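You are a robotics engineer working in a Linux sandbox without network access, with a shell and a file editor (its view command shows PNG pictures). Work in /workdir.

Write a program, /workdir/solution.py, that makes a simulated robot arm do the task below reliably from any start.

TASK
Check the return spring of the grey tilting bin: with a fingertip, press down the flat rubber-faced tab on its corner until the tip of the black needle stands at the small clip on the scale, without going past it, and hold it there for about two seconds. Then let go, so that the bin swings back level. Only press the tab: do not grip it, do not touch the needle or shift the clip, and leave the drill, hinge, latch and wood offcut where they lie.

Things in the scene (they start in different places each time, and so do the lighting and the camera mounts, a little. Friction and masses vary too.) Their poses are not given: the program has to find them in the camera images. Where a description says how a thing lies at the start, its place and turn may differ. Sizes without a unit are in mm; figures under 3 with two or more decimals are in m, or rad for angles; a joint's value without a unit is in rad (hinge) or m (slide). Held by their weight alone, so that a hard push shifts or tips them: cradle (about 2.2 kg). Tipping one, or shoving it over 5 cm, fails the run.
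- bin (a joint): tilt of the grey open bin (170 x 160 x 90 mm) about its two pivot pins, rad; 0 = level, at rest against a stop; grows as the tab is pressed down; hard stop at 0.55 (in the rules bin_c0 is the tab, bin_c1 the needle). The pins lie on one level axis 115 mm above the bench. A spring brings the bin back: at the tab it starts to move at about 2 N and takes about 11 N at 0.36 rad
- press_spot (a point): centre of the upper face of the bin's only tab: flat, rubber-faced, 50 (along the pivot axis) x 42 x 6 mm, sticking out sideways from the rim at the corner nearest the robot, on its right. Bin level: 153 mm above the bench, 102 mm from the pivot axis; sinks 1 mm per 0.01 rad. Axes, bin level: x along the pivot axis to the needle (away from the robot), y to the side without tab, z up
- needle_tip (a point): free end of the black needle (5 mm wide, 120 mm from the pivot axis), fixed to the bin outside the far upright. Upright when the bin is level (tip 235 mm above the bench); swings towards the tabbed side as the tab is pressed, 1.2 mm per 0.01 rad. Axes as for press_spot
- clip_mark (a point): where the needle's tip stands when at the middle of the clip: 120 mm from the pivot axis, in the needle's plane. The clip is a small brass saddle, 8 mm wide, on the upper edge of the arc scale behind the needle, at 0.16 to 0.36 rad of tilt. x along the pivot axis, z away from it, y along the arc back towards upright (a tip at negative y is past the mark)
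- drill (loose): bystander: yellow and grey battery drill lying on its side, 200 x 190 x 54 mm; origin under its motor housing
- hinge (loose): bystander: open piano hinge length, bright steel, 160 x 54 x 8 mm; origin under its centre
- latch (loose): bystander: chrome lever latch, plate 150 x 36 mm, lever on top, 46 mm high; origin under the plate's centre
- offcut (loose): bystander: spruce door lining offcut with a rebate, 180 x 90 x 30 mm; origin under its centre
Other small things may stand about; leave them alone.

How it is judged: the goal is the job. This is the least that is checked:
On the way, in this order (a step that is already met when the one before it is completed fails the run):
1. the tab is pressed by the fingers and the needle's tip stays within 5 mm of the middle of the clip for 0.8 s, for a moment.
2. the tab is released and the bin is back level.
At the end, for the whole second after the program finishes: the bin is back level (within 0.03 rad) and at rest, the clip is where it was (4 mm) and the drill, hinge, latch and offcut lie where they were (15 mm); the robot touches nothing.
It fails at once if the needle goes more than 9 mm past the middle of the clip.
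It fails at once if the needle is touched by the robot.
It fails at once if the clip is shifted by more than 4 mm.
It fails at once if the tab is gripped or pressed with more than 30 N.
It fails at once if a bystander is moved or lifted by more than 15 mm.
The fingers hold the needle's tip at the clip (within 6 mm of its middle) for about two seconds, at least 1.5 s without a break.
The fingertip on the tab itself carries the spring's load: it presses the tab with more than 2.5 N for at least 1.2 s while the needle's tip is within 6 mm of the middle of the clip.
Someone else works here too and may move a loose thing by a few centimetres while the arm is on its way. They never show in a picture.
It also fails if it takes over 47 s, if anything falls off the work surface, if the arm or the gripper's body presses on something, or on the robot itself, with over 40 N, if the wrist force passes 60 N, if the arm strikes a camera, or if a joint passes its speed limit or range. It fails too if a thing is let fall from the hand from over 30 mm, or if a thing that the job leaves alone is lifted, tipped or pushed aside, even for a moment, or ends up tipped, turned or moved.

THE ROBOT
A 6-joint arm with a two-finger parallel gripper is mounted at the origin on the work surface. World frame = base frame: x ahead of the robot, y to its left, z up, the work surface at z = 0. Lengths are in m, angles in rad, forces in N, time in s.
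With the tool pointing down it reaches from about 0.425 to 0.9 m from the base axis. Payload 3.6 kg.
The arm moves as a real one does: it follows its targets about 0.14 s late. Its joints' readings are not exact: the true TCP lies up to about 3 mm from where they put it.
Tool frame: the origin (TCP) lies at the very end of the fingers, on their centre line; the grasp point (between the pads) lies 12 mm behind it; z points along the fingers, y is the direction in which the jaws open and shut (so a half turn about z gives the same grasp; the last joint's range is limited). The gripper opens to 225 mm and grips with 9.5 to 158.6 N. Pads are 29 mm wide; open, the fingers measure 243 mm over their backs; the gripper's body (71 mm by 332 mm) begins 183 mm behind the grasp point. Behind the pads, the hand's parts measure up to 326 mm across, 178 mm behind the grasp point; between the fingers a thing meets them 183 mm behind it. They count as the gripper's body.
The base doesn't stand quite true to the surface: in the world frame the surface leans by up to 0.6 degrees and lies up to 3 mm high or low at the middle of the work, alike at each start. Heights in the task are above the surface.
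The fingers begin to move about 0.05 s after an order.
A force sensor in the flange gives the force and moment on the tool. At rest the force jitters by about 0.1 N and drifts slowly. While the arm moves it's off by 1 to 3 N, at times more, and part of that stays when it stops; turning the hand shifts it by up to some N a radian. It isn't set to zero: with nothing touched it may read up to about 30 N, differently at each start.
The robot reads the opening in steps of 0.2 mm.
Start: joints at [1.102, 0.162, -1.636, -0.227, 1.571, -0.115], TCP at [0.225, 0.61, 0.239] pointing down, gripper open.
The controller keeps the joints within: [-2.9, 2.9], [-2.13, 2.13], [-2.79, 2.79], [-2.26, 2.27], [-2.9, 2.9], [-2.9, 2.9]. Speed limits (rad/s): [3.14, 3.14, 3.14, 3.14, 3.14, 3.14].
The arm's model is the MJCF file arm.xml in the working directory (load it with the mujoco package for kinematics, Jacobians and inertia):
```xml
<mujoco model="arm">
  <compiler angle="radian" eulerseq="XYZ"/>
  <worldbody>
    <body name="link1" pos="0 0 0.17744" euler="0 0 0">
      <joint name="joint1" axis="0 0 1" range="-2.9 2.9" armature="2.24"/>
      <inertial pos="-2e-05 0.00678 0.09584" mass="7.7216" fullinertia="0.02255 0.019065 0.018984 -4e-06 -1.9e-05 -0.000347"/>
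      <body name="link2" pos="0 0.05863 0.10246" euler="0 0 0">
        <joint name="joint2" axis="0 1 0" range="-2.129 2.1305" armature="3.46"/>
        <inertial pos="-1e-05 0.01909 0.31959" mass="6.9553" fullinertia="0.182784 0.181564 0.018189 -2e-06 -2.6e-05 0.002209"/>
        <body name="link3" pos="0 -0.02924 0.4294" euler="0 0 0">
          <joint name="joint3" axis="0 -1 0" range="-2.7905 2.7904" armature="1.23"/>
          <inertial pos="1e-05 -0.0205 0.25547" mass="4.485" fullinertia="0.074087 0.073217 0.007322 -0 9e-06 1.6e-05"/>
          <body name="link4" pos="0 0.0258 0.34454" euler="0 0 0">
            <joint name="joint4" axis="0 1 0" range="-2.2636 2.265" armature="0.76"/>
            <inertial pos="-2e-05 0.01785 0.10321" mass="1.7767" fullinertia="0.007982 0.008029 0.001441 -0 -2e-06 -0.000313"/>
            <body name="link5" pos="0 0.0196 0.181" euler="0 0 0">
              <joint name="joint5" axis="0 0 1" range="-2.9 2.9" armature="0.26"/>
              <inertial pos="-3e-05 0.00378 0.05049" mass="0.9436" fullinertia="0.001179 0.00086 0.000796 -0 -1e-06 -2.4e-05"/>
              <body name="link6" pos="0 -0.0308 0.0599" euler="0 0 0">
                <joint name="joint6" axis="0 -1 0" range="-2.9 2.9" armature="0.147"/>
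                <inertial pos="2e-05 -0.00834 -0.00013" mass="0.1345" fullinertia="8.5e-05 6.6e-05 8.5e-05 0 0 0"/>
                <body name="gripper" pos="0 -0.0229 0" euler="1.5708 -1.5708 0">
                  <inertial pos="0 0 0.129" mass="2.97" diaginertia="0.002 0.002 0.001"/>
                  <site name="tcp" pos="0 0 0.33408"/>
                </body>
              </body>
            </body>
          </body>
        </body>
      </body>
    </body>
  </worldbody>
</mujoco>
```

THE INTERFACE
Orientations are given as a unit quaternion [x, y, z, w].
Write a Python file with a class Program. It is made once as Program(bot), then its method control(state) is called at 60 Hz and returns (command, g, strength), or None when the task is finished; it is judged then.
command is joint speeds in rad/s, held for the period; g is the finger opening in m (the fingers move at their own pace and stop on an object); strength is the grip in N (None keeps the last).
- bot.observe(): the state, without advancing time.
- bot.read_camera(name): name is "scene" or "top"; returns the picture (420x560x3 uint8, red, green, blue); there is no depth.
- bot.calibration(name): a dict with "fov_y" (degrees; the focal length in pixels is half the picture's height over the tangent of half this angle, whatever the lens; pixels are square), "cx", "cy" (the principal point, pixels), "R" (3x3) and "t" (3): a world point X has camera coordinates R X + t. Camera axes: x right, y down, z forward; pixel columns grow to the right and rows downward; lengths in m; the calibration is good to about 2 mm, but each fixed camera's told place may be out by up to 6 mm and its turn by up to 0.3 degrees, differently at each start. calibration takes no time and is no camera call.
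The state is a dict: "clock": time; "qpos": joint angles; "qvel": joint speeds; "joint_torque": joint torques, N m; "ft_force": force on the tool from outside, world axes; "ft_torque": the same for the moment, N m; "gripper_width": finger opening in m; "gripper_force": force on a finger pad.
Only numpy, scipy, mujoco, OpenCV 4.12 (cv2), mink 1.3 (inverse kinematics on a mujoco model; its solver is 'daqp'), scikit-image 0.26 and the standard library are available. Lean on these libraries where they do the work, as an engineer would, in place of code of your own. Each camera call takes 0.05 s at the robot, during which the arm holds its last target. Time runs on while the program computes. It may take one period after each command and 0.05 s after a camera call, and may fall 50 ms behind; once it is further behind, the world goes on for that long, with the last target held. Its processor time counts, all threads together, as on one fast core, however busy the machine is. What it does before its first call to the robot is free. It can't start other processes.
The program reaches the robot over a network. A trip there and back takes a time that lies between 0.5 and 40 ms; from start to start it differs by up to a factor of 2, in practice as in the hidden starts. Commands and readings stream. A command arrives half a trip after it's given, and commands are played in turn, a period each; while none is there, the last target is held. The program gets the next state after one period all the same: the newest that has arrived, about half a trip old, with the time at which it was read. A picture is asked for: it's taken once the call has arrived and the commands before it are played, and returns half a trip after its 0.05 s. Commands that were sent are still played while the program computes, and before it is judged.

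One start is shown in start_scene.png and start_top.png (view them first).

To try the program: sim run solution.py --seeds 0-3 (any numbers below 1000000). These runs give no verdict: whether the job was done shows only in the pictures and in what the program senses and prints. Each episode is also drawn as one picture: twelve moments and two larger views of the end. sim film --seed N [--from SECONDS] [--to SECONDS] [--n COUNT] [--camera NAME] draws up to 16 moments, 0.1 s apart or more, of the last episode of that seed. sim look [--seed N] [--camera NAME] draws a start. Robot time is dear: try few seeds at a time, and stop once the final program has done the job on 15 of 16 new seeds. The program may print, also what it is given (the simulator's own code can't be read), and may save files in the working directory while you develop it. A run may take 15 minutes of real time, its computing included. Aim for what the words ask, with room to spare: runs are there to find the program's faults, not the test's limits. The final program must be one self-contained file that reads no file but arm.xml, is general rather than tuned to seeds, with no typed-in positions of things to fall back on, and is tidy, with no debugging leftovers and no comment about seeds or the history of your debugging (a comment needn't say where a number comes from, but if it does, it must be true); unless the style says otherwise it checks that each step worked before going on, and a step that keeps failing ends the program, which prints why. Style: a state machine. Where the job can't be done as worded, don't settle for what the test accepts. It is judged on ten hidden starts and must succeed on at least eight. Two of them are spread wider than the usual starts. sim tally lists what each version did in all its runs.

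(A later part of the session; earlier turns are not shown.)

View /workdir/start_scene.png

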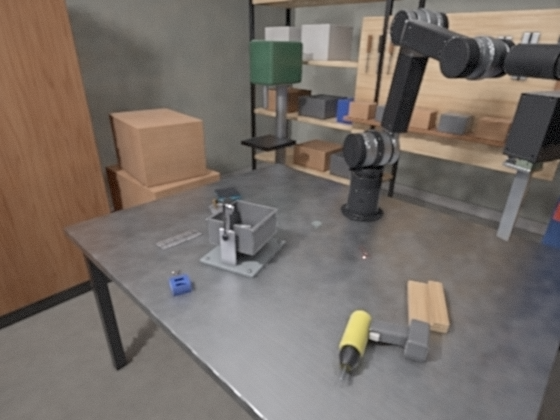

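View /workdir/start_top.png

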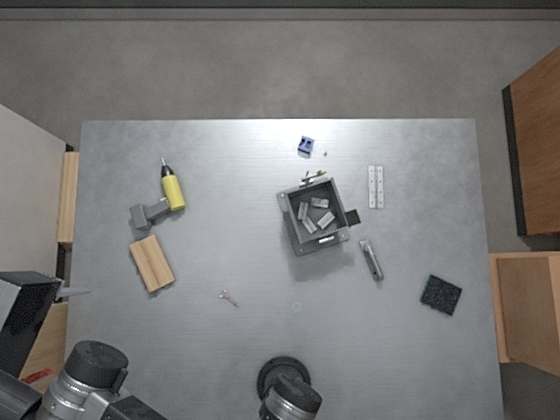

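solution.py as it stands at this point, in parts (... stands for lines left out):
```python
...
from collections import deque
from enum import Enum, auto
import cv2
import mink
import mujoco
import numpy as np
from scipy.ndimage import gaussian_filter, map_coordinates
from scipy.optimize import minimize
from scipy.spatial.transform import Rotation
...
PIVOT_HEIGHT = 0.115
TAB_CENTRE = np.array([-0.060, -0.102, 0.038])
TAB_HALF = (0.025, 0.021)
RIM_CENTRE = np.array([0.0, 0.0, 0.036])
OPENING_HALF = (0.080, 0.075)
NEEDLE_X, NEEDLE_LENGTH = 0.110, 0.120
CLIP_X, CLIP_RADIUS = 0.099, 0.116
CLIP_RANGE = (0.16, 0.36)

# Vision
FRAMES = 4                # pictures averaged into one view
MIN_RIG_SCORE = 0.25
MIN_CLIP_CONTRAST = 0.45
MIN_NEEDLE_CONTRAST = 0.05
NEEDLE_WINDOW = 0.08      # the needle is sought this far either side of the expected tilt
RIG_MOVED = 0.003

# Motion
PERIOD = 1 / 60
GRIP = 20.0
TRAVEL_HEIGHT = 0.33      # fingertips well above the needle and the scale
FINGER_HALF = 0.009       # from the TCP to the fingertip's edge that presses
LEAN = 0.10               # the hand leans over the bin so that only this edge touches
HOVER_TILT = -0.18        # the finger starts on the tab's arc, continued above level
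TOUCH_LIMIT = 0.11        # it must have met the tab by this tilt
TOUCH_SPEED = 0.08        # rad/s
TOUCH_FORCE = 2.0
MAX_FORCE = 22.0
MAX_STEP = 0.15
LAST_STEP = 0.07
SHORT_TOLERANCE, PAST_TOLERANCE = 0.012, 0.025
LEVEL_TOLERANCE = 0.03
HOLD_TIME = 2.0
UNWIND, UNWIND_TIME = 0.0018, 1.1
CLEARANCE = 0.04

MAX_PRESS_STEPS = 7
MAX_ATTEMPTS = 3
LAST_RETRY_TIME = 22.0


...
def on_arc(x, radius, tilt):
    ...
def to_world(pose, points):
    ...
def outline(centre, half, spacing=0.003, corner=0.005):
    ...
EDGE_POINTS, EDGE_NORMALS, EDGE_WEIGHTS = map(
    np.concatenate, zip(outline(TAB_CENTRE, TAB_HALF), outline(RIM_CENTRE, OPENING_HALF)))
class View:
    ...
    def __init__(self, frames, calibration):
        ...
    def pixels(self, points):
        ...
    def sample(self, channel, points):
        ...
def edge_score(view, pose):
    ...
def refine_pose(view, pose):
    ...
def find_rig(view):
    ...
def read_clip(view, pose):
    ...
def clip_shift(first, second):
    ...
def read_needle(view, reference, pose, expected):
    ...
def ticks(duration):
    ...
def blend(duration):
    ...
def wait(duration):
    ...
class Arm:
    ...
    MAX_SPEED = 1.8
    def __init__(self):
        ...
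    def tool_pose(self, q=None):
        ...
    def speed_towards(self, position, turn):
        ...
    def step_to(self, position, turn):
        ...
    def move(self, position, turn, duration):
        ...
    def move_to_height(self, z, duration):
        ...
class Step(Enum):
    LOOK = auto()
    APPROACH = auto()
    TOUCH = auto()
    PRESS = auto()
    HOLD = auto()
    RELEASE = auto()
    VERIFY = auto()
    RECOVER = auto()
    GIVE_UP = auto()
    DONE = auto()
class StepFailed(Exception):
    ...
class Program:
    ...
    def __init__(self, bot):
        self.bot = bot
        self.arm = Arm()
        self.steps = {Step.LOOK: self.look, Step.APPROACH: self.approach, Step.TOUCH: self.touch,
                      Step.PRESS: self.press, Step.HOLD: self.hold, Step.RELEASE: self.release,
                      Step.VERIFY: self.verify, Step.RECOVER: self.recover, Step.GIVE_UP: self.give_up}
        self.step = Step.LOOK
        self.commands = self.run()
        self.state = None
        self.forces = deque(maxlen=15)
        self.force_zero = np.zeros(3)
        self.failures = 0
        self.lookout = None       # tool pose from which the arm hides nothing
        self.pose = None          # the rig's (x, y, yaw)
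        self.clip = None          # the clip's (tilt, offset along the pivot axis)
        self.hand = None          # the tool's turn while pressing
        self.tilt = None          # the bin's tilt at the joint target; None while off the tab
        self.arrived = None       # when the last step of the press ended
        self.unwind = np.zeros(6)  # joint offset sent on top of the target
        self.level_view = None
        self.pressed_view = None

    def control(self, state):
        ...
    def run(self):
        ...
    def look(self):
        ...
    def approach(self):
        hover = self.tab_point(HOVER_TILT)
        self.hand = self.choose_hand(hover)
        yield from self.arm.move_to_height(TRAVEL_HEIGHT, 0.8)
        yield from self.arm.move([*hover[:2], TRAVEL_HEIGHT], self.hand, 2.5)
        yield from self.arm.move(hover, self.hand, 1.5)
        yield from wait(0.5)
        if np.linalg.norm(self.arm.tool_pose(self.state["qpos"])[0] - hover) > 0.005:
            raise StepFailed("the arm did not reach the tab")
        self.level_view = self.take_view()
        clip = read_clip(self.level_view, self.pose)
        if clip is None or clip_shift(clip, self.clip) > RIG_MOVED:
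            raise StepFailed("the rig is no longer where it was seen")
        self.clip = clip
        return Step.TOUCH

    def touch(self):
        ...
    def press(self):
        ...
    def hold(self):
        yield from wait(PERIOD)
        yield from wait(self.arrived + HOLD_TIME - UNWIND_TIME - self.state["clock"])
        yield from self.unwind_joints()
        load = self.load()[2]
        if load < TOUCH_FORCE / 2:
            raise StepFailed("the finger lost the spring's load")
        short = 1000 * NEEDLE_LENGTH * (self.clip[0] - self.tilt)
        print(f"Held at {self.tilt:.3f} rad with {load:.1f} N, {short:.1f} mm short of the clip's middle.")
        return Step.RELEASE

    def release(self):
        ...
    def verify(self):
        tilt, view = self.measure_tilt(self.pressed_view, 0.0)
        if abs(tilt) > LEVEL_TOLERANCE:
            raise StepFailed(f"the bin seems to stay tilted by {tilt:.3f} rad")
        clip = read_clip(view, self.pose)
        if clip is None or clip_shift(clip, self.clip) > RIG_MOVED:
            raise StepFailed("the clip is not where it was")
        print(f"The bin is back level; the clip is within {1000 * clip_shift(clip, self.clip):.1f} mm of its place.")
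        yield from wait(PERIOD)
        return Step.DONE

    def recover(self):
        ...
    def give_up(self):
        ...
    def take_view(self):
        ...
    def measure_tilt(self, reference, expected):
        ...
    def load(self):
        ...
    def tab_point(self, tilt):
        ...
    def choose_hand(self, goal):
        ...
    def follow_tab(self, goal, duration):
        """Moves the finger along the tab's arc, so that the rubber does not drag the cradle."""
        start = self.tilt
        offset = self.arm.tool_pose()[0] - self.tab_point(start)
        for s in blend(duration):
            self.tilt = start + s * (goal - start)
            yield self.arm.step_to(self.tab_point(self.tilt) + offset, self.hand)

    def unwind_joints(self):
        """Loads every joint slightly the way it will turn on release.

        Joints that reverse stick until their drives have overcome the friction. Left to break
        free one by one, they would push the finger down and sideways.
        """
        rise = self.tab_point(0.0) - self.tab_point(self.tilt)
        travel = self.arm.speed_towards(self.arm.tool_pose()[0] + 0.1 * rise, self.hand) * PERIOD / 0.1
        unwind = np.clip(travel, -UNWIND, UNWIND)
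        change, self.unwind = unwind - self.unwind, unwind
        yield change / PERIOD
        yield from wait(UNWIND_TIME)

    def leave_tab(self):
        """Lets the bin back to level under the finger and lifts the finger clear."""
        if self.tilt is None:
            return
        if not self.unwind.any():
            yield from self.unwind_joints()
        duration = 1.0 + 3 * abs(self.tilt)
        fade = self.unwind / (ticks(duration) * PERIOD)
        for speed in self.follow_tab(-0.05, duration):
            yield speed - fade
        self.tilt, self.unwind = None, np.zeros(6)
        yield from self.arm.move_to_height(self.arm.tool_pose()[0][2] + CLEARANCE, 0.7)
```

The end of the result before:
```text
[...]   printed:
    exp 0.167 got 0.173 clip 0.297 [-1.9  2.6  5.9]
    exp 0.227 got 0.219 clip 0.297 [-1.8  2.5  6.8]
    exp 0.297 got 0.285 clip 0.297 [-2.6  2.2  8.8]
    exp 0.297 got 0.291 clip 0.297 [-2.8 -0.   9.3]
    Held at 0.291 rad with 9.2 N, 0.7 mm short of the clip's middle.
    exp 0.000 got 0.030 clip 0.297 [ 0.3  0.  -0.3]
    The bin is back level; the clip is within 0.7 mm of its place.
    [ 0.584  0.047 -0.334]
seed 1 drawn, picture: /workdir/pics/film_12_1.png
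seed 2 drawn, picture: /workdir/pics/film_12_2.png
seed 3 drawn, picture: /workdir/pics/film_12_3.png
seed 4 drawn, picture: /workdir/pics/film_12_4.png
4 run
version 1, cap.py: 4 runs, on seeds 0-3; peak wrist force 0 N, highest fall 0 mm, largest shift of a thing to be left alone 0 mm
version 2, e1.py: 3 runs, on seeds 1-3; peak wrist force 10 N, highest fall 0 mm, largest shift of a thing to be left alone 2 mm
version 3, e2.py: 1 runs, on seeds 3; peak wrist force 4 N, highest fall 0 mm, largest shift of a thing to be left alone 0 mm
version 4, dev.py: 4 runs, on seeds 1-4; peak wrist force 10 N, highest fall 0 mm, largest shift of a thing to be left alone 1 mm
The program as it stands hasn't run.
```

```bash
cd /workdir; cat > t9.py <<'E'
from solution import *
import pickle,glob,sys
arm=Arm();np.set_printoptions(linewidth=200,suppress=True)
for f in sorted(glob.glob('data/r*.pk'))[-int(sys.argv[1]):]:
    log,pics,cal,p,clip,F0=pickle.load(open(f,'rb'));Rz=Rotation.from_euler('z',-p[2])
    W=[View(x[1]['top'],cal['top']) for x in pics];print(p.round(3),'zero',read_needle(W[1],W[-2],p,0),[tuple((np.array(read_clip(w,p))*[116,1e3]).round(1).tolist()) for w in W])
    if len(sys.argv)>2 and abs(p[2]-float(sys.argv[2]))<.01:
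      for i,(t,st,q,tilt) in enumerate(log):
        if tilt is not None and i%6==0:
            a=Rz.apply(arm.tool_pose(st['qpos'])[0]-to_world(p,np.zeros(3)));b=Rz.apply(arm.tool_pose(log[i-9][2])[0]-to_world(p,np.zeros(3)))
            print(t,round(st['clock'],2),round(tilt,3),(a*1e3).round(1),((a-b)*1e3).round(1),((log[i-9][2]-st['qpos'])*1e3).round(1),Rz.apply(st['ft_force']-F0).round(1))
E
python t9.py 4 0.362
```

```bash
cd /workdir; cat > t10.py <<'E'
from solution import *
import pickle,glob,sys
rows=[]
for f in sorted(glob.glob('data/r*.pk'))[-int(sys.argv[1]):]:
    log,pics,cal,p,clip,F0=pickle.load(open(f,'rb'));T=[]
    for k in(1,-2):
        fr=pics[k][1];v=View(fr['top'],cal['top']);rgb=np.mean(fr['top'],0)
        G=np.stack(np.broadcast_arrays(np.arange(.135,.06,-.00025)[:,None],np.arange(.035,-.065,-.00025)[None],.117),-1)
        im=np.dstack([v.sample(rgb[...,c],to_world(p,G)) for c in(2,1,0)]).astype('uint8')[:300,:400].copy();cv2.line(im,(140,0),(140,40),(0,0,255));T.append(im)
    for k in(1,-2):
        fr=pics[k][1];v=View(fr['scene'],cal['scene']);x,y=v.pixels(to_world(p,np.array([.105,-.01,.07]))).astype(int)
        T.append(cv2.resize(np.clip(np.mean(fr['scene'],0)[y-25:y+25,x-25:x+25,::-1]*1.3,0,255).astype('uint8'),(300,300),interpolation=cv2.INTER_CUBIC))
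    rows.append(np.hstack(T))
cv2.imwrite('z.png',np.vstack(rows))
E
python t10.py 4
```

View /workdir/z.png

```text
[0.481 0.027 0.061] zero 0.002 [(20.5, -1.1), (20.5, -1.2), (20.6, -1.2), (20.3, -0.7), (20.7, -1.4)]
[0.601 0.025 0.362] zero 0.016 [(27.2, -1.5), (27.1, -1.5), (27.0, -1.1), (27.0, -0.5), (28.4, -2.8)]
PRESS 9.4 0.018 [ -59.8 -112.2   36.4] [ 0.2 -0.4  0.7] [-0.1  0.7 -0.7 -0.2  0.7 -0.1] [-0.5  1.2  1.7]
PRESS 9.5 0.02 [ -59.8 -112.5   35.7] [ 0.2 -0.3  0.9] [-0.2  0.9 -0.9 -0.6  0.7 -0.1] [-0.1  0.8  1.9]
PRESS 9.6 0.027 [ -59.8 -112.6   35.4] [ 0.2 -0.4  0.6] [-0.   0.5 -0.5  0.2  0.7 -0. ] [-0.1  1.   2.5]
PRESS 9.7 0.039 [ -59.8 -112.7   35. ] [ 0.2 -0.5  0.6] [-0.   0.4 -0.5  0.3  0.7  0. ] [-0.2  1.1  2.9]
PRESS 9.8 0.056 [ -59.8 -113.1   34.1] [ 0.2 -0.5  0.7] [-0.1  0.6 -0.6  0.1  0.7 -0. ] [-1.   1.1  3.5]
PRESS 9.9 0.076 [ -59.8 -113.6   32.7] [ 0.2 -0.4  0.8] [-0.1  0.7 -0.7 -0.2  0.8 -0.1] [-1.1  1.2  3.2]
PRESS 10.0 0.098 [ -59.8 -114.2   30.9] [ 0.2 -0.5  0.9] [-0.1  0.9 -0.9 -0.5  0.8 -0.1] [-0.6  1.1  3.3]
PRESS 10.1 0.119 [ -59.8 -114.8   28.7] [ 0.2 -0.5  1. ] [-0.1  1.  -1.  -0.7  0.9 -0.2] [-0.4  0.9  4.1]
PRESS 10.2 0.138 [ -59.8 -115.5   26.5] [ 0.2 -0.5  1.1] [-0.1  1.1 -1.1 -0.8  0.9 -0.2] [0.1 0.7 5.3]
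PRESS 10.3 0.151 [ -59.7 -116.    24.4] [ 0.3 -0.5  1.1] [-0.1  1.1 -1.2 -0.8  1.  -0.1] [-0.2  0.6  5.1]
PRESS 10.4 0.16 [ -59.7 -116.5   22.7] [ 0.3 -0.6  1.1] [-0.1  1.1 -1.1 -0.7  1.  -0.1] [-0.5  1.1  5.6]
PRESS 10.5 0.163 [ -59.7 -116.7   21.4] [ 0.3 -0.6  1.1] [-0.1  0.9 -1.  -0.4  1.  -0.1] [-0.4  1.4  6.2]
PRESS 10.6 0.164 [ -59.7 -116.9   20.7] [ 0.3 -0.7  1. ] [-0.   0.8 -0.9  0.   1.  -0. ] [-0.3  1.4  6. ]
PRESS 10.7 0.164 [ -59.7 -117.    20.4] [ 0.3 -0.7  0.8] [ 0.   0.6 -0.7  0.5  1.   0. ] [-0.7  1.6  6.3]
PRESS 10.8 0.164 [ -59.7 -117.    20.4] [ 0.3 -0.7  0.8] [ 0.   0.4 -0.6  0.7  1.   0. ] [-0.9  1.5  6.2]
PRESS 10.9 0.164 [ -59.7 -117.    20.3] [ 0.3 -0.7  0.8] [ 0.   0.4 -0.5  0.8  1.   0. ] [-0.7  1.5  6.4]
PRESS 11.0 0.164 [ -59.7 -117.    20.3] [ 0.3 -0.7  0.8] [ 0.   0.4 -0.5  0.8  1.   0. ] [-0.8  1.3  6.2]
PRESS 11.1 0.188 [ -59.7 -117.    20.3] [ 0.3 -0.7  0.8] [ 0.   0.4 -0.5  0.8  1.   0.1] [-0.7  1.4  6.4]
PRESS 11.59 0.189 [ -59.7 -117.    20.3] [ 0.3 -0.7  0.8] [ 0.   0.4 -0.5  0.8  1.   0. ] [-0.9  1.3  6.2]
PRESS 11.69 0.195 [ -59.7 -117.    20.3] [ 0.3 -0.7  0.8] [ 0.   0.5 -0.6  0.7  1.   0. ] [-0.8  1.5  6.2]
PRESS 11.79 0.205 [ -59.7 -117.    20.1] [ 0.3 -0.7  0.9] [-0.1  0.6 -0.6  0.6  1.1 -0. ] [-1.6  1.1  6.3]
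PRESS 11.89 0.216 [ -59.7 -117.2   19.3] [ 0.3 -0.7  0.9] [-0.1  0.7 -0.7  0.5  1.1 -0.3] [-2.   0.5  7. ]
PRESS 11.99 0.226 [ -59.7 -117.4   18.2] [ 0.3 -0.7  1. ] [-0.   0.8 -0.9  0.1  1.1 -0.5] [-1.4  0.4  7.1]
PRESS 12.09 0.232 [ -59.7 -117.6   17. ] [ 0.3 -0.8  1.1] [ 0.   0.9 -1.  -0.   1.1 -0.8] [-1.5  0.7  7.3]
PRESS 12.19 0.234 [ -59.7 -117.7   16.2] [ 0.3 -0.8  1.1] [ 0.1  0.9 -1.   0.   1.1 -0.9] [-1.8  1.1  7.5]
PRESS 12.29 0.234 [ -59.7 -117.8   15.7] [ 0.3 -0.8  1. ] [ 0.1  0.8 -0.9  0.3  1.1 -1. ] [-1.7  1.   7.9]
PRESS 12.39 0.234 [ -59.7 -117.8   15.6] [ 0.3 -0.8  0.9] [ 0.1  0.6 -0.7  0.7  1.1  0.1] [-1.8  0.8  7.6]
PRESS 12.49 0.234 [ -59.7 -117.9   15.5] [ 0.3 -0.8  0.9] [ 0.1  0.5 -0.6  0.8  1.1  0.1] [-1.9  1.   8. ]
PRESS 12.59 0.234 [ -59.7 -117.9   15.5] [ 0.3 -0.8  0.9] [ 0.1  0.5 -0.6  0.9  1.1  0.1] [-1.8  1.4  7.9]
PRESS 12.69 0.234 [ -59.7 -117.9   15.5] [ 0.3 -0.9  0.9] [ 0.1  0.5 -0.6  0.9  1.1  0.1] [-2.   1.3  8.1]
HOLD 13.19 0.226 [ -59.7 -117.9   15.5] [ 0.3 -0.8  0.9] [ 0.1  0.5 -0.6  0.9  1.1  0.1] [-2.   1.1  7.6]
HOLD 13.29 0.226 [ -59.7 -117.9   15.5] [ 0.3 -0.9  0.9] [ 0.1  0.5 -0.6  0.9  1.1  0.1] [-2.1  1.1  7.9]
HOLD 13.39 0.226 [ -59.7 -117.9   15.5] [ 0.3 -0.8  0.9] [ 0.1  0.5 -0.6  0.9  1.1  0.1] [-2.   1.1  7.8]
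HOLD 13.49 0.226 [ -59.7 -117.9   15.5] [ 0.3 -0.9  0.9] [ 0.1  0.5 -0.6  0.9  1.1  0.1] [-1.9  1.1  7.8]
HOLD 13.59 0.226 [ -59.7 -117.9   15.5] [ 0.3 -0.9  0.9] [ 0.1  0.5 -0.6  0.9  1.1  0.1] [-1.9  0.9  8.1]
HOLD 13.69 0.226 [ -59.7 -117.9   15.5] [ 0.3 -0.9  0.9] [ 0.1  0.5 -0.6  0.9  1.1  0.1] [-2.   1.1  7.9]
HOLD 13.79 0.226 [ -59.7 -117.9   15.5] [ 0.3 -0.9  0.9] [ 0.1  0.5 -0.6  0.9  1.1  0.1] [-1.8  1.2  7.7]
HOLD 13.89 0.226 [ -59.7 -117.9   15.5] [ 0.3 -0.8  0.9] [ 0.1  0.5 -0.6  0.9  1.1  0.1] [-1.9  1.   7.7]
HOLD 13.99 0.226 [ -59.7 -117.9   15.5] [ 0.3 -0.8  0.9] [ 0.1  0.5 -0.6  0.9  1.1  0.1] [-1.8  0.9  7.9]
HOLD 14.09 0.226 [ -59.7 -117.9   15.5] [ 0.3 -0.9  0.9] [ 0.1  0.5 -0.6  0.9  1.1  0.1] [-2.2  1.1  8.1]
HOLD 14.19 0.226 [ -59.7 -117.9   15.5] [ 0.3 -0.8  0.9] [ 0.1  0.5 -0.6  0.9  1.1  0.1] [-2.2  1.1  8.1]
RELEASE 14.29 0.226 [ -59.7 -117.9   15.5] [ 0.3 -0.9  0.9] [ 0.1  0.5 -0.6  0.9  1.1  0.1] [-1.7  1.4  8. ]
RELEASE 14.39 0.224 [ -59.7 -117.9   15.5] [ 0.3 -0.9  0.9] [ 0.1  0.5 -0.6  0.9  1.1  0.1] [-1.9  1.1  7.7]
RELEASE 14.49 0.22 [ -59.7 -117.9   15.5] [ 0.3 -0.9  0.9] [ 0.1  0.5 -0.6  1.   1.1  0.1] [-2.   1.   8.2]
RELEASE 14.59 0.21 [ -59.7 -117.9   15.5] [ 0.3 -0.9  0.6] [ 0.2 -0.  -0.1  1.9  1.1  0.2] [-2.   1.1  7.9]
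RELEASE 14.69 0.195 [ -59.7 -117.9   15.5] [ 0.3 -1.  -0.2] [ 0.3 -1.3  1.1  4.5  1.1  0.3] [-2.1  0.9  7.6]
RELEASE 14.79 0.174 [ -59.8 -117.8   15.5] [ 0.2 -1.1 -1.6] [ 0.6 -3.6  3.1  8.4  1.1  0.6] [ 1.6 -1.9  8.8]
RELEASE 14.89 0.149 [ -60.9 -117.    14.9] [-0.9 -0.7 -4. ] [ 1.1 -6.2  5.9 10.7  1.1  1.1] [ 3.7 -3.4  7. ]
RELEASE 14.99 0.121 [ -61.5 -116.5   16.3] [-1.5 -0.6 -5.1] [ 1.7 -7.2  7.  11.   0.9  1.7] [ 5.5 -1.5  7.2]
RELEASE 15.09 0.09 [ -61.7 -116.    18.7] [-1.7 -0.7 -5.6] [ 2.6 -7.6  7.4 11.4  0.2  2.6] [ 5.3 -1.5  6.7]
RELEASE 15.19 0.06 [ -62.1 -115.4   21.4] [-2.1 -0.9 -6.1] [ 3.6 -8.   7.9 11.5 -0.6  3.7] [5.4 0.1 4.9]
RELEASE 15.29 0.031 [ -62.5 -114.8   24.2] [-2.5 -1.2 -6.5] [ 4.7 -8.3  8.3 11.5 -0.9  4.9] [5.5 0.7 4. ]
RELEASE 15.39 0.005 [ -62.6 -114.    27.1] [-2.6 -1.3 -6.6] [ 4.9 -8.3  8.4 11.2 -1.   6.3] [ 5.  -1.3  3.2]
RELEASE 15.49 -0.016 [ -62.4 -112.7   31.2] [-2.4 -0.9 -5.4] [ 4.2 -6.4  6.4  7.4 -0.8  5.5] [-0.5 -2.4  3.3]
RELEASE 15.59 -0.032 [ -61.9 -111.2   35.2] [-1.9 -0.4 -3.9] [ 2.9 -4.1  4.5  4.2 -0.9  3.5] [-2.5 -0.6  1.3]
RELEASE 15.69 -0.043 [ -60.9 -110.1   38.7] [-0.9  0.  -2.3] [ 1.5 -2.4  2.8  2.9 -1.1  2.2] [ 0.7 -0.1 -0.7]
RELEASE 15.79 -0.048 [ -60.1 -109.4   41.2] [-0.1  0.2 -1. ] [ 0.6 -1.2  1.5  2.1 -1.1  1.4] [ 0.6  0.1 -0.6]
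RELEASE 15.89 -0.05 [ -59.7 -109.    42.7] [ 0.3  0.3 -0.3] [ 0.1 -0.5  0.7  1.4 -1.2  0.9] [ 0.   0.1 -0.9]
[ 0.593  0.05  -0.326] zero 0.008 [(32.1, -0.8), (32.0, -0.8), (32.2, -0.9), (32.0, -0.2), (33.5, -0.8)]
[ 0.584  0.047 -0.334] zero 0.024 [(34.4, 0.6), (34.5, -0.5), (34.2, -0.5), (34.4, -0.5), (33.9, 0.7), (34.2, 0.7), (34.9, -1.1)]
```

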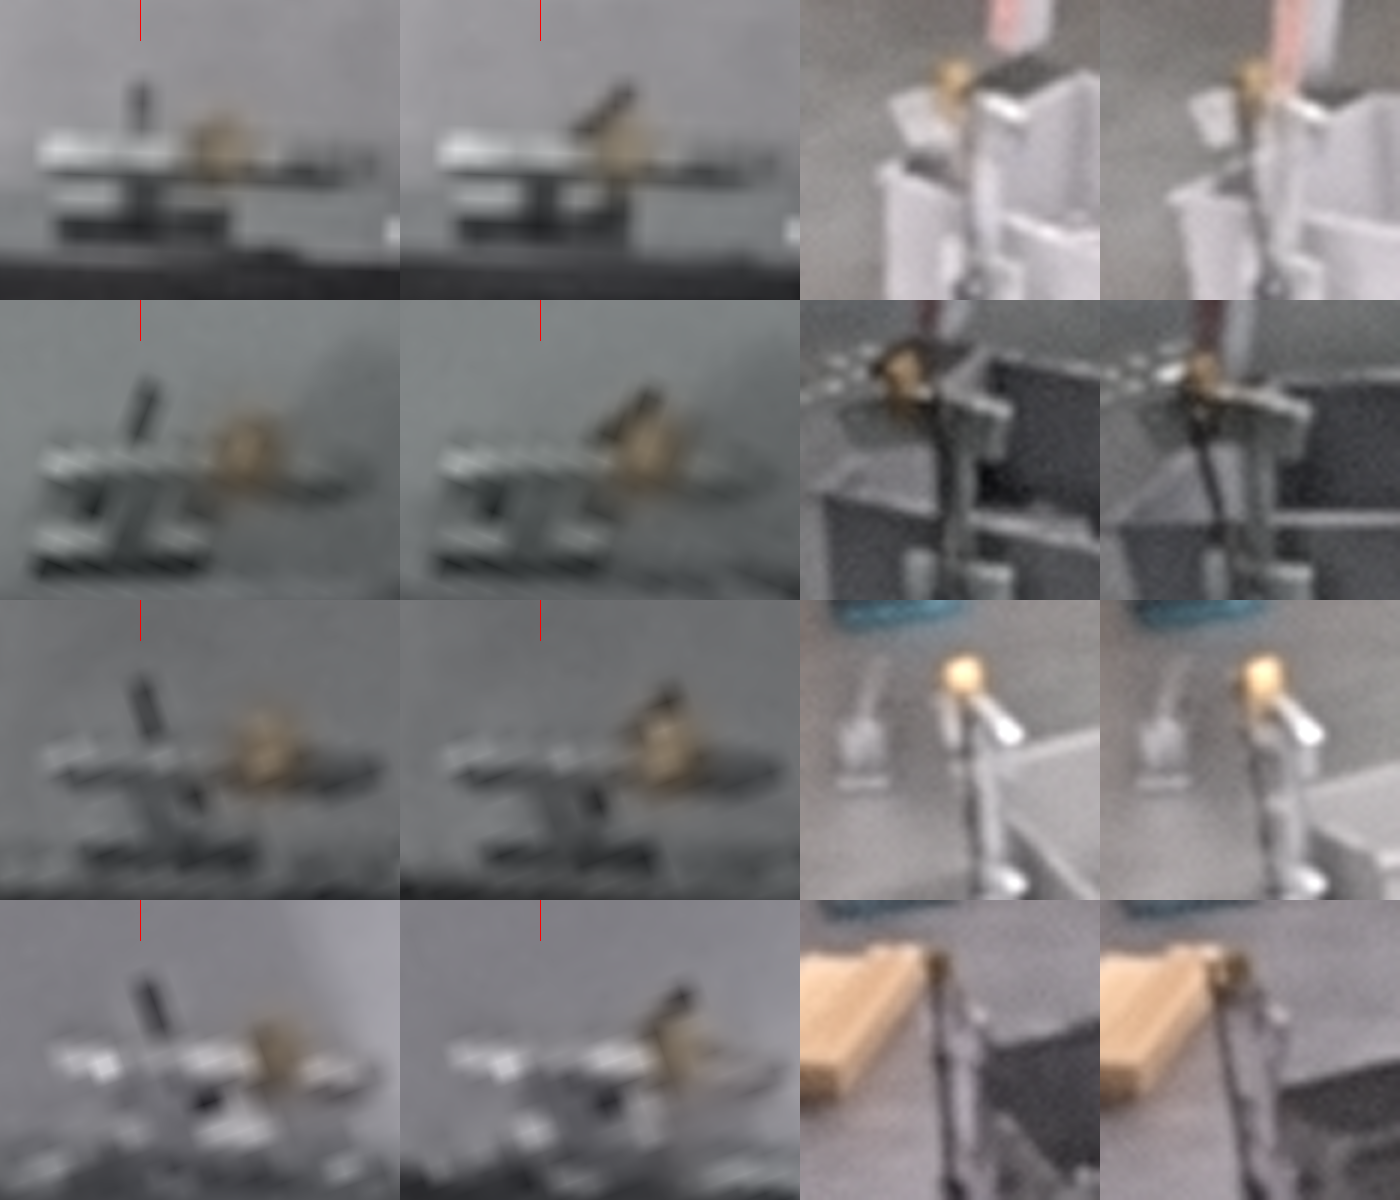

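```bash
cd /workdir; cat > t11.py <<'E'
from solution import *
import pickle,glob,sys
arm=Arm();np.set_printoptions(linewidth=200,suppress=True)
for f in sorted(glob.glob('data/r*.pk'))[-4:-2]:
    log,pics,cal,p,clip,F0=pickle.load(open(f,'rb'));i0=[l[0] for l in log].index('HOLD')
    for i in range(i0,i0+150,6):
        t,st,q,_=log[i];print(t,round(st['clock'],2),((log[i-9][2]-st['qpos'])*1e3).round(1),(st['joint_torque']-log[i0][1]['joint_torque']).round(1))
E
python t11.py
```

```text
HOLD 12.62 [ 0.1  0.3 -0.3  0.5 -0.3  0.2] [0. 0. 0. 0. 0. 0.]
HOLD 13.09 [ 0.1  0.3 -0.3  0.5 -0.3  0.2] [ 4.2 -5.3  2.1  0.7 -0.1  0.1]
HOLD 13.19 [ 0.1  0.3 -0.3  0.5 -0.3  0.2] [  8.5 -11.5   5.4   2.4  -0.2   0.5]
HOLD 13.29 [ 0.1  0.3 -0.3  0.5 -0.3  0.2] [  8.3 -11.7   5.9   2.7  -0.2   0.7]
HOLD 13.39 [ 0.1  0.3 -0.3  0.5 -0.3  0.2] [  8.1 -11.6   6.    2.8  -0.3   0.7]
HOLD 13.49 [ 0.1  0.3 -0.3  0.5 -0.3  0.2] [  8.  -11.5   5.9   2.8  -0.2   0.7]
HOLD 13.59 [ 0.1  0.3 -0.3  0.5 -0.3  0.2] [  8.  -11.6   5.9   2.9  -0.3   0.7]
HOLD 13.69 [ 0.1  0.3 -0.3  0.5 -0.3  0.2] [  8.  -11.6   5.9   2.9  -0.2   0.7]
HOLD 13.79 [ 0.1  0.3 -0.3  0.5 -0.3  0.2] [  8.  -11.5   6.    2.9  -0.3   0.7]
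HOLD 13.89 [ 0.1  0.3 -0.3  0.5 -0.3  0.2] [  8.  -11.5   6.    2.9  -0.3   0.8]
HOLD 13.99 [ 0.1  0.3 -0.3  0.5 -0.3  0.2] [  8.  -11.5   5.9   2.9  -0.2   0.7]
HOLD 14.09 [ 0.1  0.3 -0.3  0.5 -0.3  0.2] [  7.9 -11.6   6.    2.9  -0.2   0.7]
RELEASE 14.19 [ 0.1  0.3 -0.3  0.5 -0.3  0.2] [  8.  -11.5   6.    2.9  -0.2   0.7]
RELEASE 14.29 [ 0.1  0.3 -0.3  0.5 -0.3  0.2] [  7.6 -11.4   6.    3.   -0.2   0.7]
RELEASE 14.39 [ 0.1  0.1 -0.1  0.9 -0.3  0.3] [  7.7 -14.6   7.5   4.3  -0.3   0.7]
RELEASE 14.49 [ 0.3 -0.8  0.9  2.8 -0.3  0.5] [  8.9 -24.   12.4   8.3  -0.2   0.7]
RELEASE 14.59 [ 0.7 -2.7  3.1  6.9 -0.3  0.9] [ 11.3 -40.5  21.4  14.6  -0.2   0.9]
RELEASE 14.69 [ 1.5 -5.4  6.5  9.  -0.3  1.7] [ 15.3 -53.   31.9  15.1  -0.2   1.2]
RELEASE 14.79 [ 2.6 -6.5  7.6  9.2 -0.4  2.8] [ 20.8 -52.   30.3  15.3  -0.3   1.6]
RELEASE 14.89 [ 4.  -7.   8.1  9.6 -0.5  4.2] [ 27.7 -51.9  31.1  15.   -0.3   2.1]
RELEASE 14.99 [ 4.2 -6.2  7.   7.6 -0.4  5.9] [ 27.5 -52.6  32.5  14.6  -0.4   3.7]
RELEASE 15.09 [ 3.3 -4.1  4.9  4.4 -0.3  4.3] [ 29.2 -52.1  34.5  13.1  -0.5   3.7]
RELEASE 15.19 [ 2.1 -2.3  3.1  2.9 -0.4  2.7] [ 28.1 -51.8  34.8  13.   -0.7   3.7]
RELEASE 15.29 [ 0.9 -1.1  1.8  2.1 -0.6  1.7] [ 27.4 -52.   35.3  12.8  -0.9   3.7]
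RELEASE 15.39 [ 0.2 -0.4  1.   1.6 -0.6  1.1] [ 27.1 -52.   35.4  12.7  -1.1   3.7]
HOLD 12.72 [ 0.1  0.5 -0.6  0.9  1.1  0.1] [0. 0. 0. 0. 0. 0.]
HOLD 13.22 [ 0.1  0.5 -0.6  0.9  1.1  0.1] [ 2.8 -3.5  1.4  0.4 -0.   0. ]
HOLD 13.32 [ 0.1  0.5 -0.6  0.9  1.1  0.1] [  8.5 -11.4   5.4   2.3  -0.2   0.5]
HOLD 13.43 [ 0.1  0.5 -0.6  0.9  1.1  0.1] [  8.2 -11.6   5.9   2.7  -0.3   0.7]
HOLD 13.53 [ 0.1  0.5 -0.6  0.9  1.1  0.1] [  8.1 -11.6   6.    2.8  -0.2   0.7]
HOLD 13.62 [ 0.1  0.5 -0.6  0.9  1.1  0.1] [  8.1 -11.6   6.    2.9  -0.3   0.7]
HOLD 13.72 [ 0.1  0.5 -0.6  0.9  1.1  0.1] [  8.  -11.5   6.    2.9  -0.3   0.7]
HOLD 13.82 [ 0.1  0.5 -0.6  0.9  1.1  0.1] [  8.  -11.5   6.    2.8  -0.3   0.7]
HOLD 13.93 [ 0.1  0.5 -0.6  0.9  1.1  0.1] [  8.  -11.5   6.    2.9  -0.3   0.7]
HOLD 14.03 [ 0.1  0.5 -0.6  0.9  1.1  0.1] [  8.  -11.5   6.    2.9  -0.3   0.7]
HOLD 14.12 [ 0.1  0.5 -0.6  0.9  1.1  0.1] [  8.1 -11.6   6.    2.9  -0.3   0.7]
HOLD 14.22 [ 0.1  0.5 -0.6  0.9  1.1  0.1] [  8.  -11.5   6.1   2.8  -0.3   0.7]
RELEASE 14.32 [ 0.1  0.5 -0.6  0.9  1.1  0.1] [  8.  -11.5   6.    2.8  -0.3   0.7]
RELEASE 14.43 [ 0.1  0.5 -0.6  0.9  1.1  0.1] [  7.7 -11.4   5.9   2.8  -0.3   0.7]
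RELEASE 14.53 [ 0.1  0.4 -0.5  1.2  1.1  0.1] [  7.3 -13.6   6.7   3.7  -0.3   0.7]
RELEASE 14.62 [ 0.2 -0.4  0.2  2.6  1.1  0.2] [  7.6 -20.7   9.7   6.4  -0.2   0.7]
RELEASE 14.72 [ 0.4 -2.   1.7  5.7  1.1  0.4] [  8.4 -34.2  15.3  11.8  -0.2   0.7]
RELEASE 14.82 [ 0.7 -4.6  3.9  9.7  1.1  0.7] [ 10.  -54.3  24.   17.   -0.2   0.9]
RELEASE 14.93 [ 1.3 -6.6  6.5 10.7  1.1  1.3] [ 12.3 -55.1  28.6  16.   -0.2   1. ]
RELEASE 15.03 [ 2.  -7.3  7.2 11.1  0.7  2. ] [ 15.8 -54.5  28.5  16.2  -0.5   1.3]
RELEASE 15.12 [ 2.9 -7.7  7.6 11.4 -0.1  2.9] [ 20.2 -54.6  29.2  15.7  -0.9   1.5]
RELEASE 15.22 [ 4.  -8.1  8.1 11.5 -0.9  4.1] [ 25.4 -55.   30.4  15.3  -1.3   2. ]
RELEASE 15.32 [ 4.8 -8.4  8.4 11.6 -1.   5.4] [ 24.5 -55.1  30.8  15.2  -1.2   2.5]
RELEASE 15.43 [ 4.8 -7.9  7.8 10.2 -0.9  6.8] [ 26.  -56.7  32.2  14.9  -1.4   3.8]
RELEASE 15.53 [ 3.8 -5.6  5.7  6.1 -0.8  4.6] [ 28.1 -55.8  34.8  13.   -1.7   3.6]
```

```bash
cd /workdir; python - <<'E'
s=open('solution.py').read()
def rep(a,b):
    global s
    assert a in s,a
    s=s.replace(a,b)
rep("""UNWIND, UNWIND_TIME = 0.0018, 1.1
""","""DEAD_BAND = np.array([4.5, 7.5, 8.0, 8.5, 0.0, 0.0]) * 1e-3  # of each joint when it reverses under load
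DEAD_BAND_LOADS = (3.5, 6.0)  # between these loads the dead band goes from none to full
LEAD_TIME = 0.25
""")
rep("RIG_MOVED = 0.003","RIG_MOVED = 0.005\nCLIP_MOVED = 0.004")
rep("""        self.unwind = np.zeros(6)  # joint offset sent on top of the target
""","")
rep("""        self.clip = clip
""","""        self.clip = np.mean([self.clip, clip], axis=0)
""")
rep("""HOLD_TIME - UNWIND_TIME - self.state["clock"])
        yield from self.unwind_joints()
""","""HOLD_TIME - self.state["clock"])
""")
rep("""        if abs(tilt) > LEVEL_TOLERANCE:
            raise StepFailed(f"the bin seems to stay tilted by {tilt:.3f} rad")
        clip = read_clip(view, self.pose)
        if clip is None or clip_shift(clip, self.clip) > RIG_MOVED:""","""        level = read_needle(self.level_view, self.pressed_view, self.pose, 0.0)
        if level is None or abs(tilt - level) > LEVEL_TOLERANCE:
            raise StepFailed("the needle is not back where it stood")
        clip = read_clip(view, self.pose)
        if clip is None or clip_shift(clip, self.clip) > CLIP_MOVED:""")
s=s[:s.index("    def unwind_joints")]+'''    def leave_tab(self):
        """Lets the bin back to level under the finger and lifts the finger clear.

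        Under load a joint that reverses sticks until its target leads it by a dead band. Left to
        break free one by one, the joints would push the finger down and sideways, so that lead
        is added at once, and taken back as the load falls.
        """
        if self.tilt is None:
            return
        rise = self.tab_point(-0.05) - self.tab_point(self.tilt)
        full_lead = DEAD_BAND * np.sign(self.arm.speed_towards(self.arm.tool_pose()[0] + rise, self.hand))
        share, lowest_load = 0.0, np.inf
        for speed in self.follow_tab(-0.05, 1.0 + 3 * abs(self.tilt)):
            lowest_load = min(lowest_load, np.linalg.norm(self.load()))
            wanted = np.interp(lowest_load, DEAD_BAND_LOADS, (0, 1))
            rate = np.clip((wanted - share) / PERIOD, -1 / LEAD_TIME, 1 / LEAD_TIME)
            share += rate * PERIOD
            yield speed + rate * full_lead
        self.tilt = None
        self.arm.target.update(self.arm.target.q + share * full_lead)
        yield from self.arm.move_to_height(self.arm.tool_pose()[0][2] + CLEARANCE, 0.7)
'''
open('solution.py','w').write(s)
E
cat solution.py dev_tail.py > dev.py; sim run dev.py --seeds 1-3; python t9.py 3 0.362 | grep -v -e PRESS -e HOLD;python t9.py 3 0.061 | grep RELEASE;  sim tally | tail -2
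```

```text
seed 1: ran (18.84 s, 0.32 s of it while the program computed)
  peaks (forces smoothed over 0.04 s; joint_speed as a share of its limit): {'wrist_N': 8.58, 'joint_speed': 0.31}
  printed:
    exp 0.164 got 0.188 clip 0.234 [-1.2  1.2  6.4]
    exp 0.234 got 0.230 clip 0.234 [-2.3  0.3  8. ]
    Held at 0.230 rad with 7.9 N, 0.5 mm short of the clip's middle.
    exp 0.000 got 0.016 clip 0.234 [ 0.3 -0.3 -0.2]
    The bin is back level; the clip is within 0.1 mm of its place.
    [0.601 0.025 0.362]
seed 2: ran (19.42 s, 0.31 s of it while the program computed)
  peaks (forces smoothed over 0.04 s; joint_speed as a share of its limit): {'wrist_N': 10.07, 'joint_speed': 0.29}
  printed:
    exp 0.167 got 0.189 clip 0.276 [-1.   3.9  5.4]
    exp 0.276 got 0.266 clip 0.276 [-2.9  3.7  8. ]
    Held at 0.266 rad with 7.9 N, 1.2 mm short of the clip's middle.
    exp 0.000 got 0.008 clip 0.276 [-0.   0.  -1.2]
    The bin is back level; the clip is within 0.1 mm of its place.
    [ 0.593  0.05  -0.326]
seed 3: ran (18.51 s, 0.3 s of it while the program computed)
  peaks (forces smoothed over 0.04 s; joint_speed as a share of its limit): {'wrist_N': 6.96, 'joint_speed': 0.32}
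  printed:
    exp 0.107 got 0.115 clip 0.177 [-1.9  1.7  3.8]
    exp 0.177 got 0.169 clip 0.177 [-1.9  2.1  5. ]
    Held at 0.169 rad with 5.1 N, 1.0 mm short of the clip's middle.
    exp 0.000 got 0.006 clip 0.177 [-1.  -0.3 -0.5]
    The bin is back level; the clip is within 1.1 mm of its place.
    [0.481 0.027 0.061]
seed 1 drawn, picture: /workdir/pics/film_15_1.png
seed 2 drawn, picture: /workdir/pics/film_15_2.png
seed 3 drawn, picture: /workdir/pics/film_15_3.png
3 run
[0.481 0.027 0.061] zero 0.002 [(20.5, -1.1), (20.5, -1.2), (20.6, -1.2), (20.4, -0.7), (21.5, -1.6)]
[ 0.593  0.05  -0.326] zero 0.008 [(32.1, -0.8), (32.0, -0.8), (32.2, -0.9), (32.0, -0.1), (32.2, -0.8)]
[0.601 0.025 0.362] zero 0.016 [(27.2, -1.5), (27.1, -1.5), (27.0, -1.1), (27.1, -0.4), (27.2, -1.4)]
RELEASE 14.29 0.23 [ -59.7 -117.9   15.5] [ 0.3 -0.9  0.9] [ 0.1  0.5 -0.6  0.9  1.1  0.1] [-1.7  1.3  8. ]
RELEASE 14.39 0.227 [ -59.7 -117.9   15.5] [ 0.3 -0.9  0.9] [ 0.1  0.5 -0.6  0.9  1.1  0.1] [-1.9  1.   7.7]
RELEASE 14.49 0.22 [ -59.7 -117.9   15.5] [ 0.3 -0.9  0.8] [ 0.1  0.3 -0.4  1.3  1.1  0.1] [-2.   1.   8.2]
RELEASE 14.59 0.207 [ -59.8 -117.8   15.4] [ 0.2 -0.9  0.2] [ 0.2 -0.5  0.4  2.5  1.1  0.2] [ 2.1 -1.8  6.6]
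RELEASE 14.69 0.189 [ -59.9 -117.6   16.4] [ 0.1 -0.9  0.1] [ 0.4 -0.6  0.5  2.5  1.   0.4] [ 3.3 -0.8  7.1]
RELEASE 14.79 0.166 [ -59.9 -117.4   17.9] [ 0.1 -0.9 -0.1] [ 0.8 -0.8  0.6  2.6  0.5  0.8] [ 3.8 -0.9  6.7]
RELEASE 14.89 0.138 [ -60.  -117.    19.9] [ 0.  -0.9 -0.3] [ 1.3 -1.1  0.8  2.9 -0.3  1.3] [4.4 0.3 5.5]
RELEASE 14.99 0.108 [ -60.  -116.5   22.4] [ 0.  -0.8 -0.5] [ 1.3 -1.3  1.   3.3 -0.3  2.1] [ 4.4 -0.3  5.3]
RELEASE 15.09 0.077 [ -60.  -115.7   25.3] [ 0.  -0.8 -0.7] [ 1.4 -1.6  1.2  3.6 -0.4  3.1] [ 4.5 -0.9  4.7]
RELEASE 15.19 0.047 [ -60.  -114.7   28.7] [ 0.  -0.6 -0.5] [ 1.1 -1.3  0.8  2.6 -0.4  4.3] [ 3.8 -1.7  2.5]
RELEASE 15.29 0.019 [ -59.7 -113.3   33.2] [ 0.3 -0.1  0.7] [ 0.1  0.7 -1.1 -1.  -0.4  5.6] [-1.4 -0.6  2.6]
RELEASE 15.39 -0.005 [ -59.7 -112.1   36.4] [0.3 0.1 0.9] [-0.2  1.1 -1.  -1.3 -0.4  4.8] [-1.6 -1.1  2.2]
RELEASE 15.49 -0.025 [ -59.8 -111.2   38.2] [ 0.2  0.1 -0. ] [ 0.2 -0.1  0.3  0.7 -0.6  3.1] [ 0.8 -0.7 -0.3]
RELEASE 15.59 -0.038 [ -60.1 -110.3   39.5] [-0.1  0.1 -0.9] [ 0.5 -1.1  1.3  1.8 -0.7  2.1] [ 0.2 -0.5 -1.2]
RELEASE 15.69 -0.046 [ -59.9 -109.7   41.5] [ 0.1  0.  -0.5] [ 0.3 -0.8  1.   1.9 -0.7  1.4] [ 0.6 -0.3 -0.8]
RELEASE 15.79 -0.049 [ -59.6 -109.3   43.1] [ 0.4  0.  -0.1] [ 0.1 -0.4  0.5  1.5 -0.8  0.9] [ 0.5 -0.  -0.6]
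RELEASE 15.89 -0.05 [ -59.6 -109.    43.9] [0.4 0.1 0.2] [ 0.  -0.   0.1  1.1 -0.8  0.6] [ 0.   0.1 -1. ]
RELEASE 14.14 0.169 [ -59.6 -117.    17.5] [ 0.4 -0.1  0.4] [ 0.1  0.3 -0.3  0.5 -0.3  0.2] [-1.5  2.2  5.1]
RELEASE 14.24 0.168 [ -59.6 -117.    17.5] [ 0.4 -0.1  0.4] [ 0.1  0.3 -0.3  0.5 -0.3  0.2] [-1.5  2.3  4.9]
RELEASE 14.34 0.162 [ -59.6 -117.    17.5] [ 0.4 -0.1  0.4] [ 0.1  0.2 -0.3  0.6 -0.3  0.3] [-1.5  2.5  5.1]
RELEASE 14.44 0.152 [ -59.6 -117.    17.5] [ 0.4 -0.1  0.1] [ 0.2 -0.4  0.5  2.  -0.3  0.4] [-1.5  2.4  5.1]
RELEASE 14.54 0.136 [ -60.  -116.9   17.7] [-0.  -0.1 -0.6] [ 0.6 -0.9  1.5  2.6 -0.3  0.7] [2.4 0.9 5. ]
RELEASE 14.64 0.116 [ -60.4 -116.7   18.4] [-0.4 -0.3 -1.2] [ 1.2 -1.7  2.3  3.3 -0.4  1.4] [2.2 1.  4.2]
RELEASE 14.74 0.091 [ -60.7 -116.5   19.8] [-0.7 -0.5 -1.8] [ 2.2 -2.4  3.1  4.  -0.7  2.4] [2.1 2.  4.6]
RELEASE 14.84 0.064 [ -61.1 -116.    21.6] [-1.1 -0.6 -2.4] [ 3.  -3.2  3.9  4.6 -0.9  3.7] [ 1.7 -0.8  2.8]
RELEASE 14.94 0.037 [ -60.9 -115.2   24.9] [-0.9 -0.5 -1.8] [ 2.5 -2.3  2.6  2.6 -0.8  5.3] [-1.7 -2.8  4.3]
RELEASE 15.04 0.011 [ -60.9 -114.5   27.6] [-0.9 -0.6 -1.9] [ 2.7 -2.5  3.1  3.6 -0.8  7.2] [-2.4 -5.8  4. ]
RELEASE 15.14 -0.011 [ -60.9 -113.5   30.2] [-0.9 -0.6 -2.1] [ 2.7 -2.7  3.4  3.9 -0.9  5.6] [-1.7 -4.6  3.7]
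RELEASE 15.24 -0.029 [ -60.6 -112.2   33.3] [-0.6 -0.2 -1.5] [ 1.8 -1.7  2.4  2.4 -1.   3.7] [-3.2 -3.3  3.4]
RELEASE 15.34 -0.041 [ -60.3 -111.1   36. ] [-0.3  0.2 -0.8] [ 0.8 -0.8  1.4  1.4 -1.1  2.5] [-2.3 -1.3  2.1]
RELEASE 15.44 -0.047 [ -59.9 -110.2   38. ] [ 0.1  0.4 -0.3] [ 0.1 -0.2  0.8  1.  -1.3  1.6] [-0.7 -1.  -0.4]
RELEASE 15.54 -0.05 [ -59.8 -109.8   39. ] [ 0.2  0.5 -0.3] [ 0.  -0.3  0.7  1.1 -1.3  1.1] [-0.1 -0.6 -0.7]
version 5, dev.py: 3 runs, on seeds 1-3; peak wrist force 10 N, highest fall 0 mm, largest shift of a thing to be left alone 0 mm
The program as it stands hasn't run.
```

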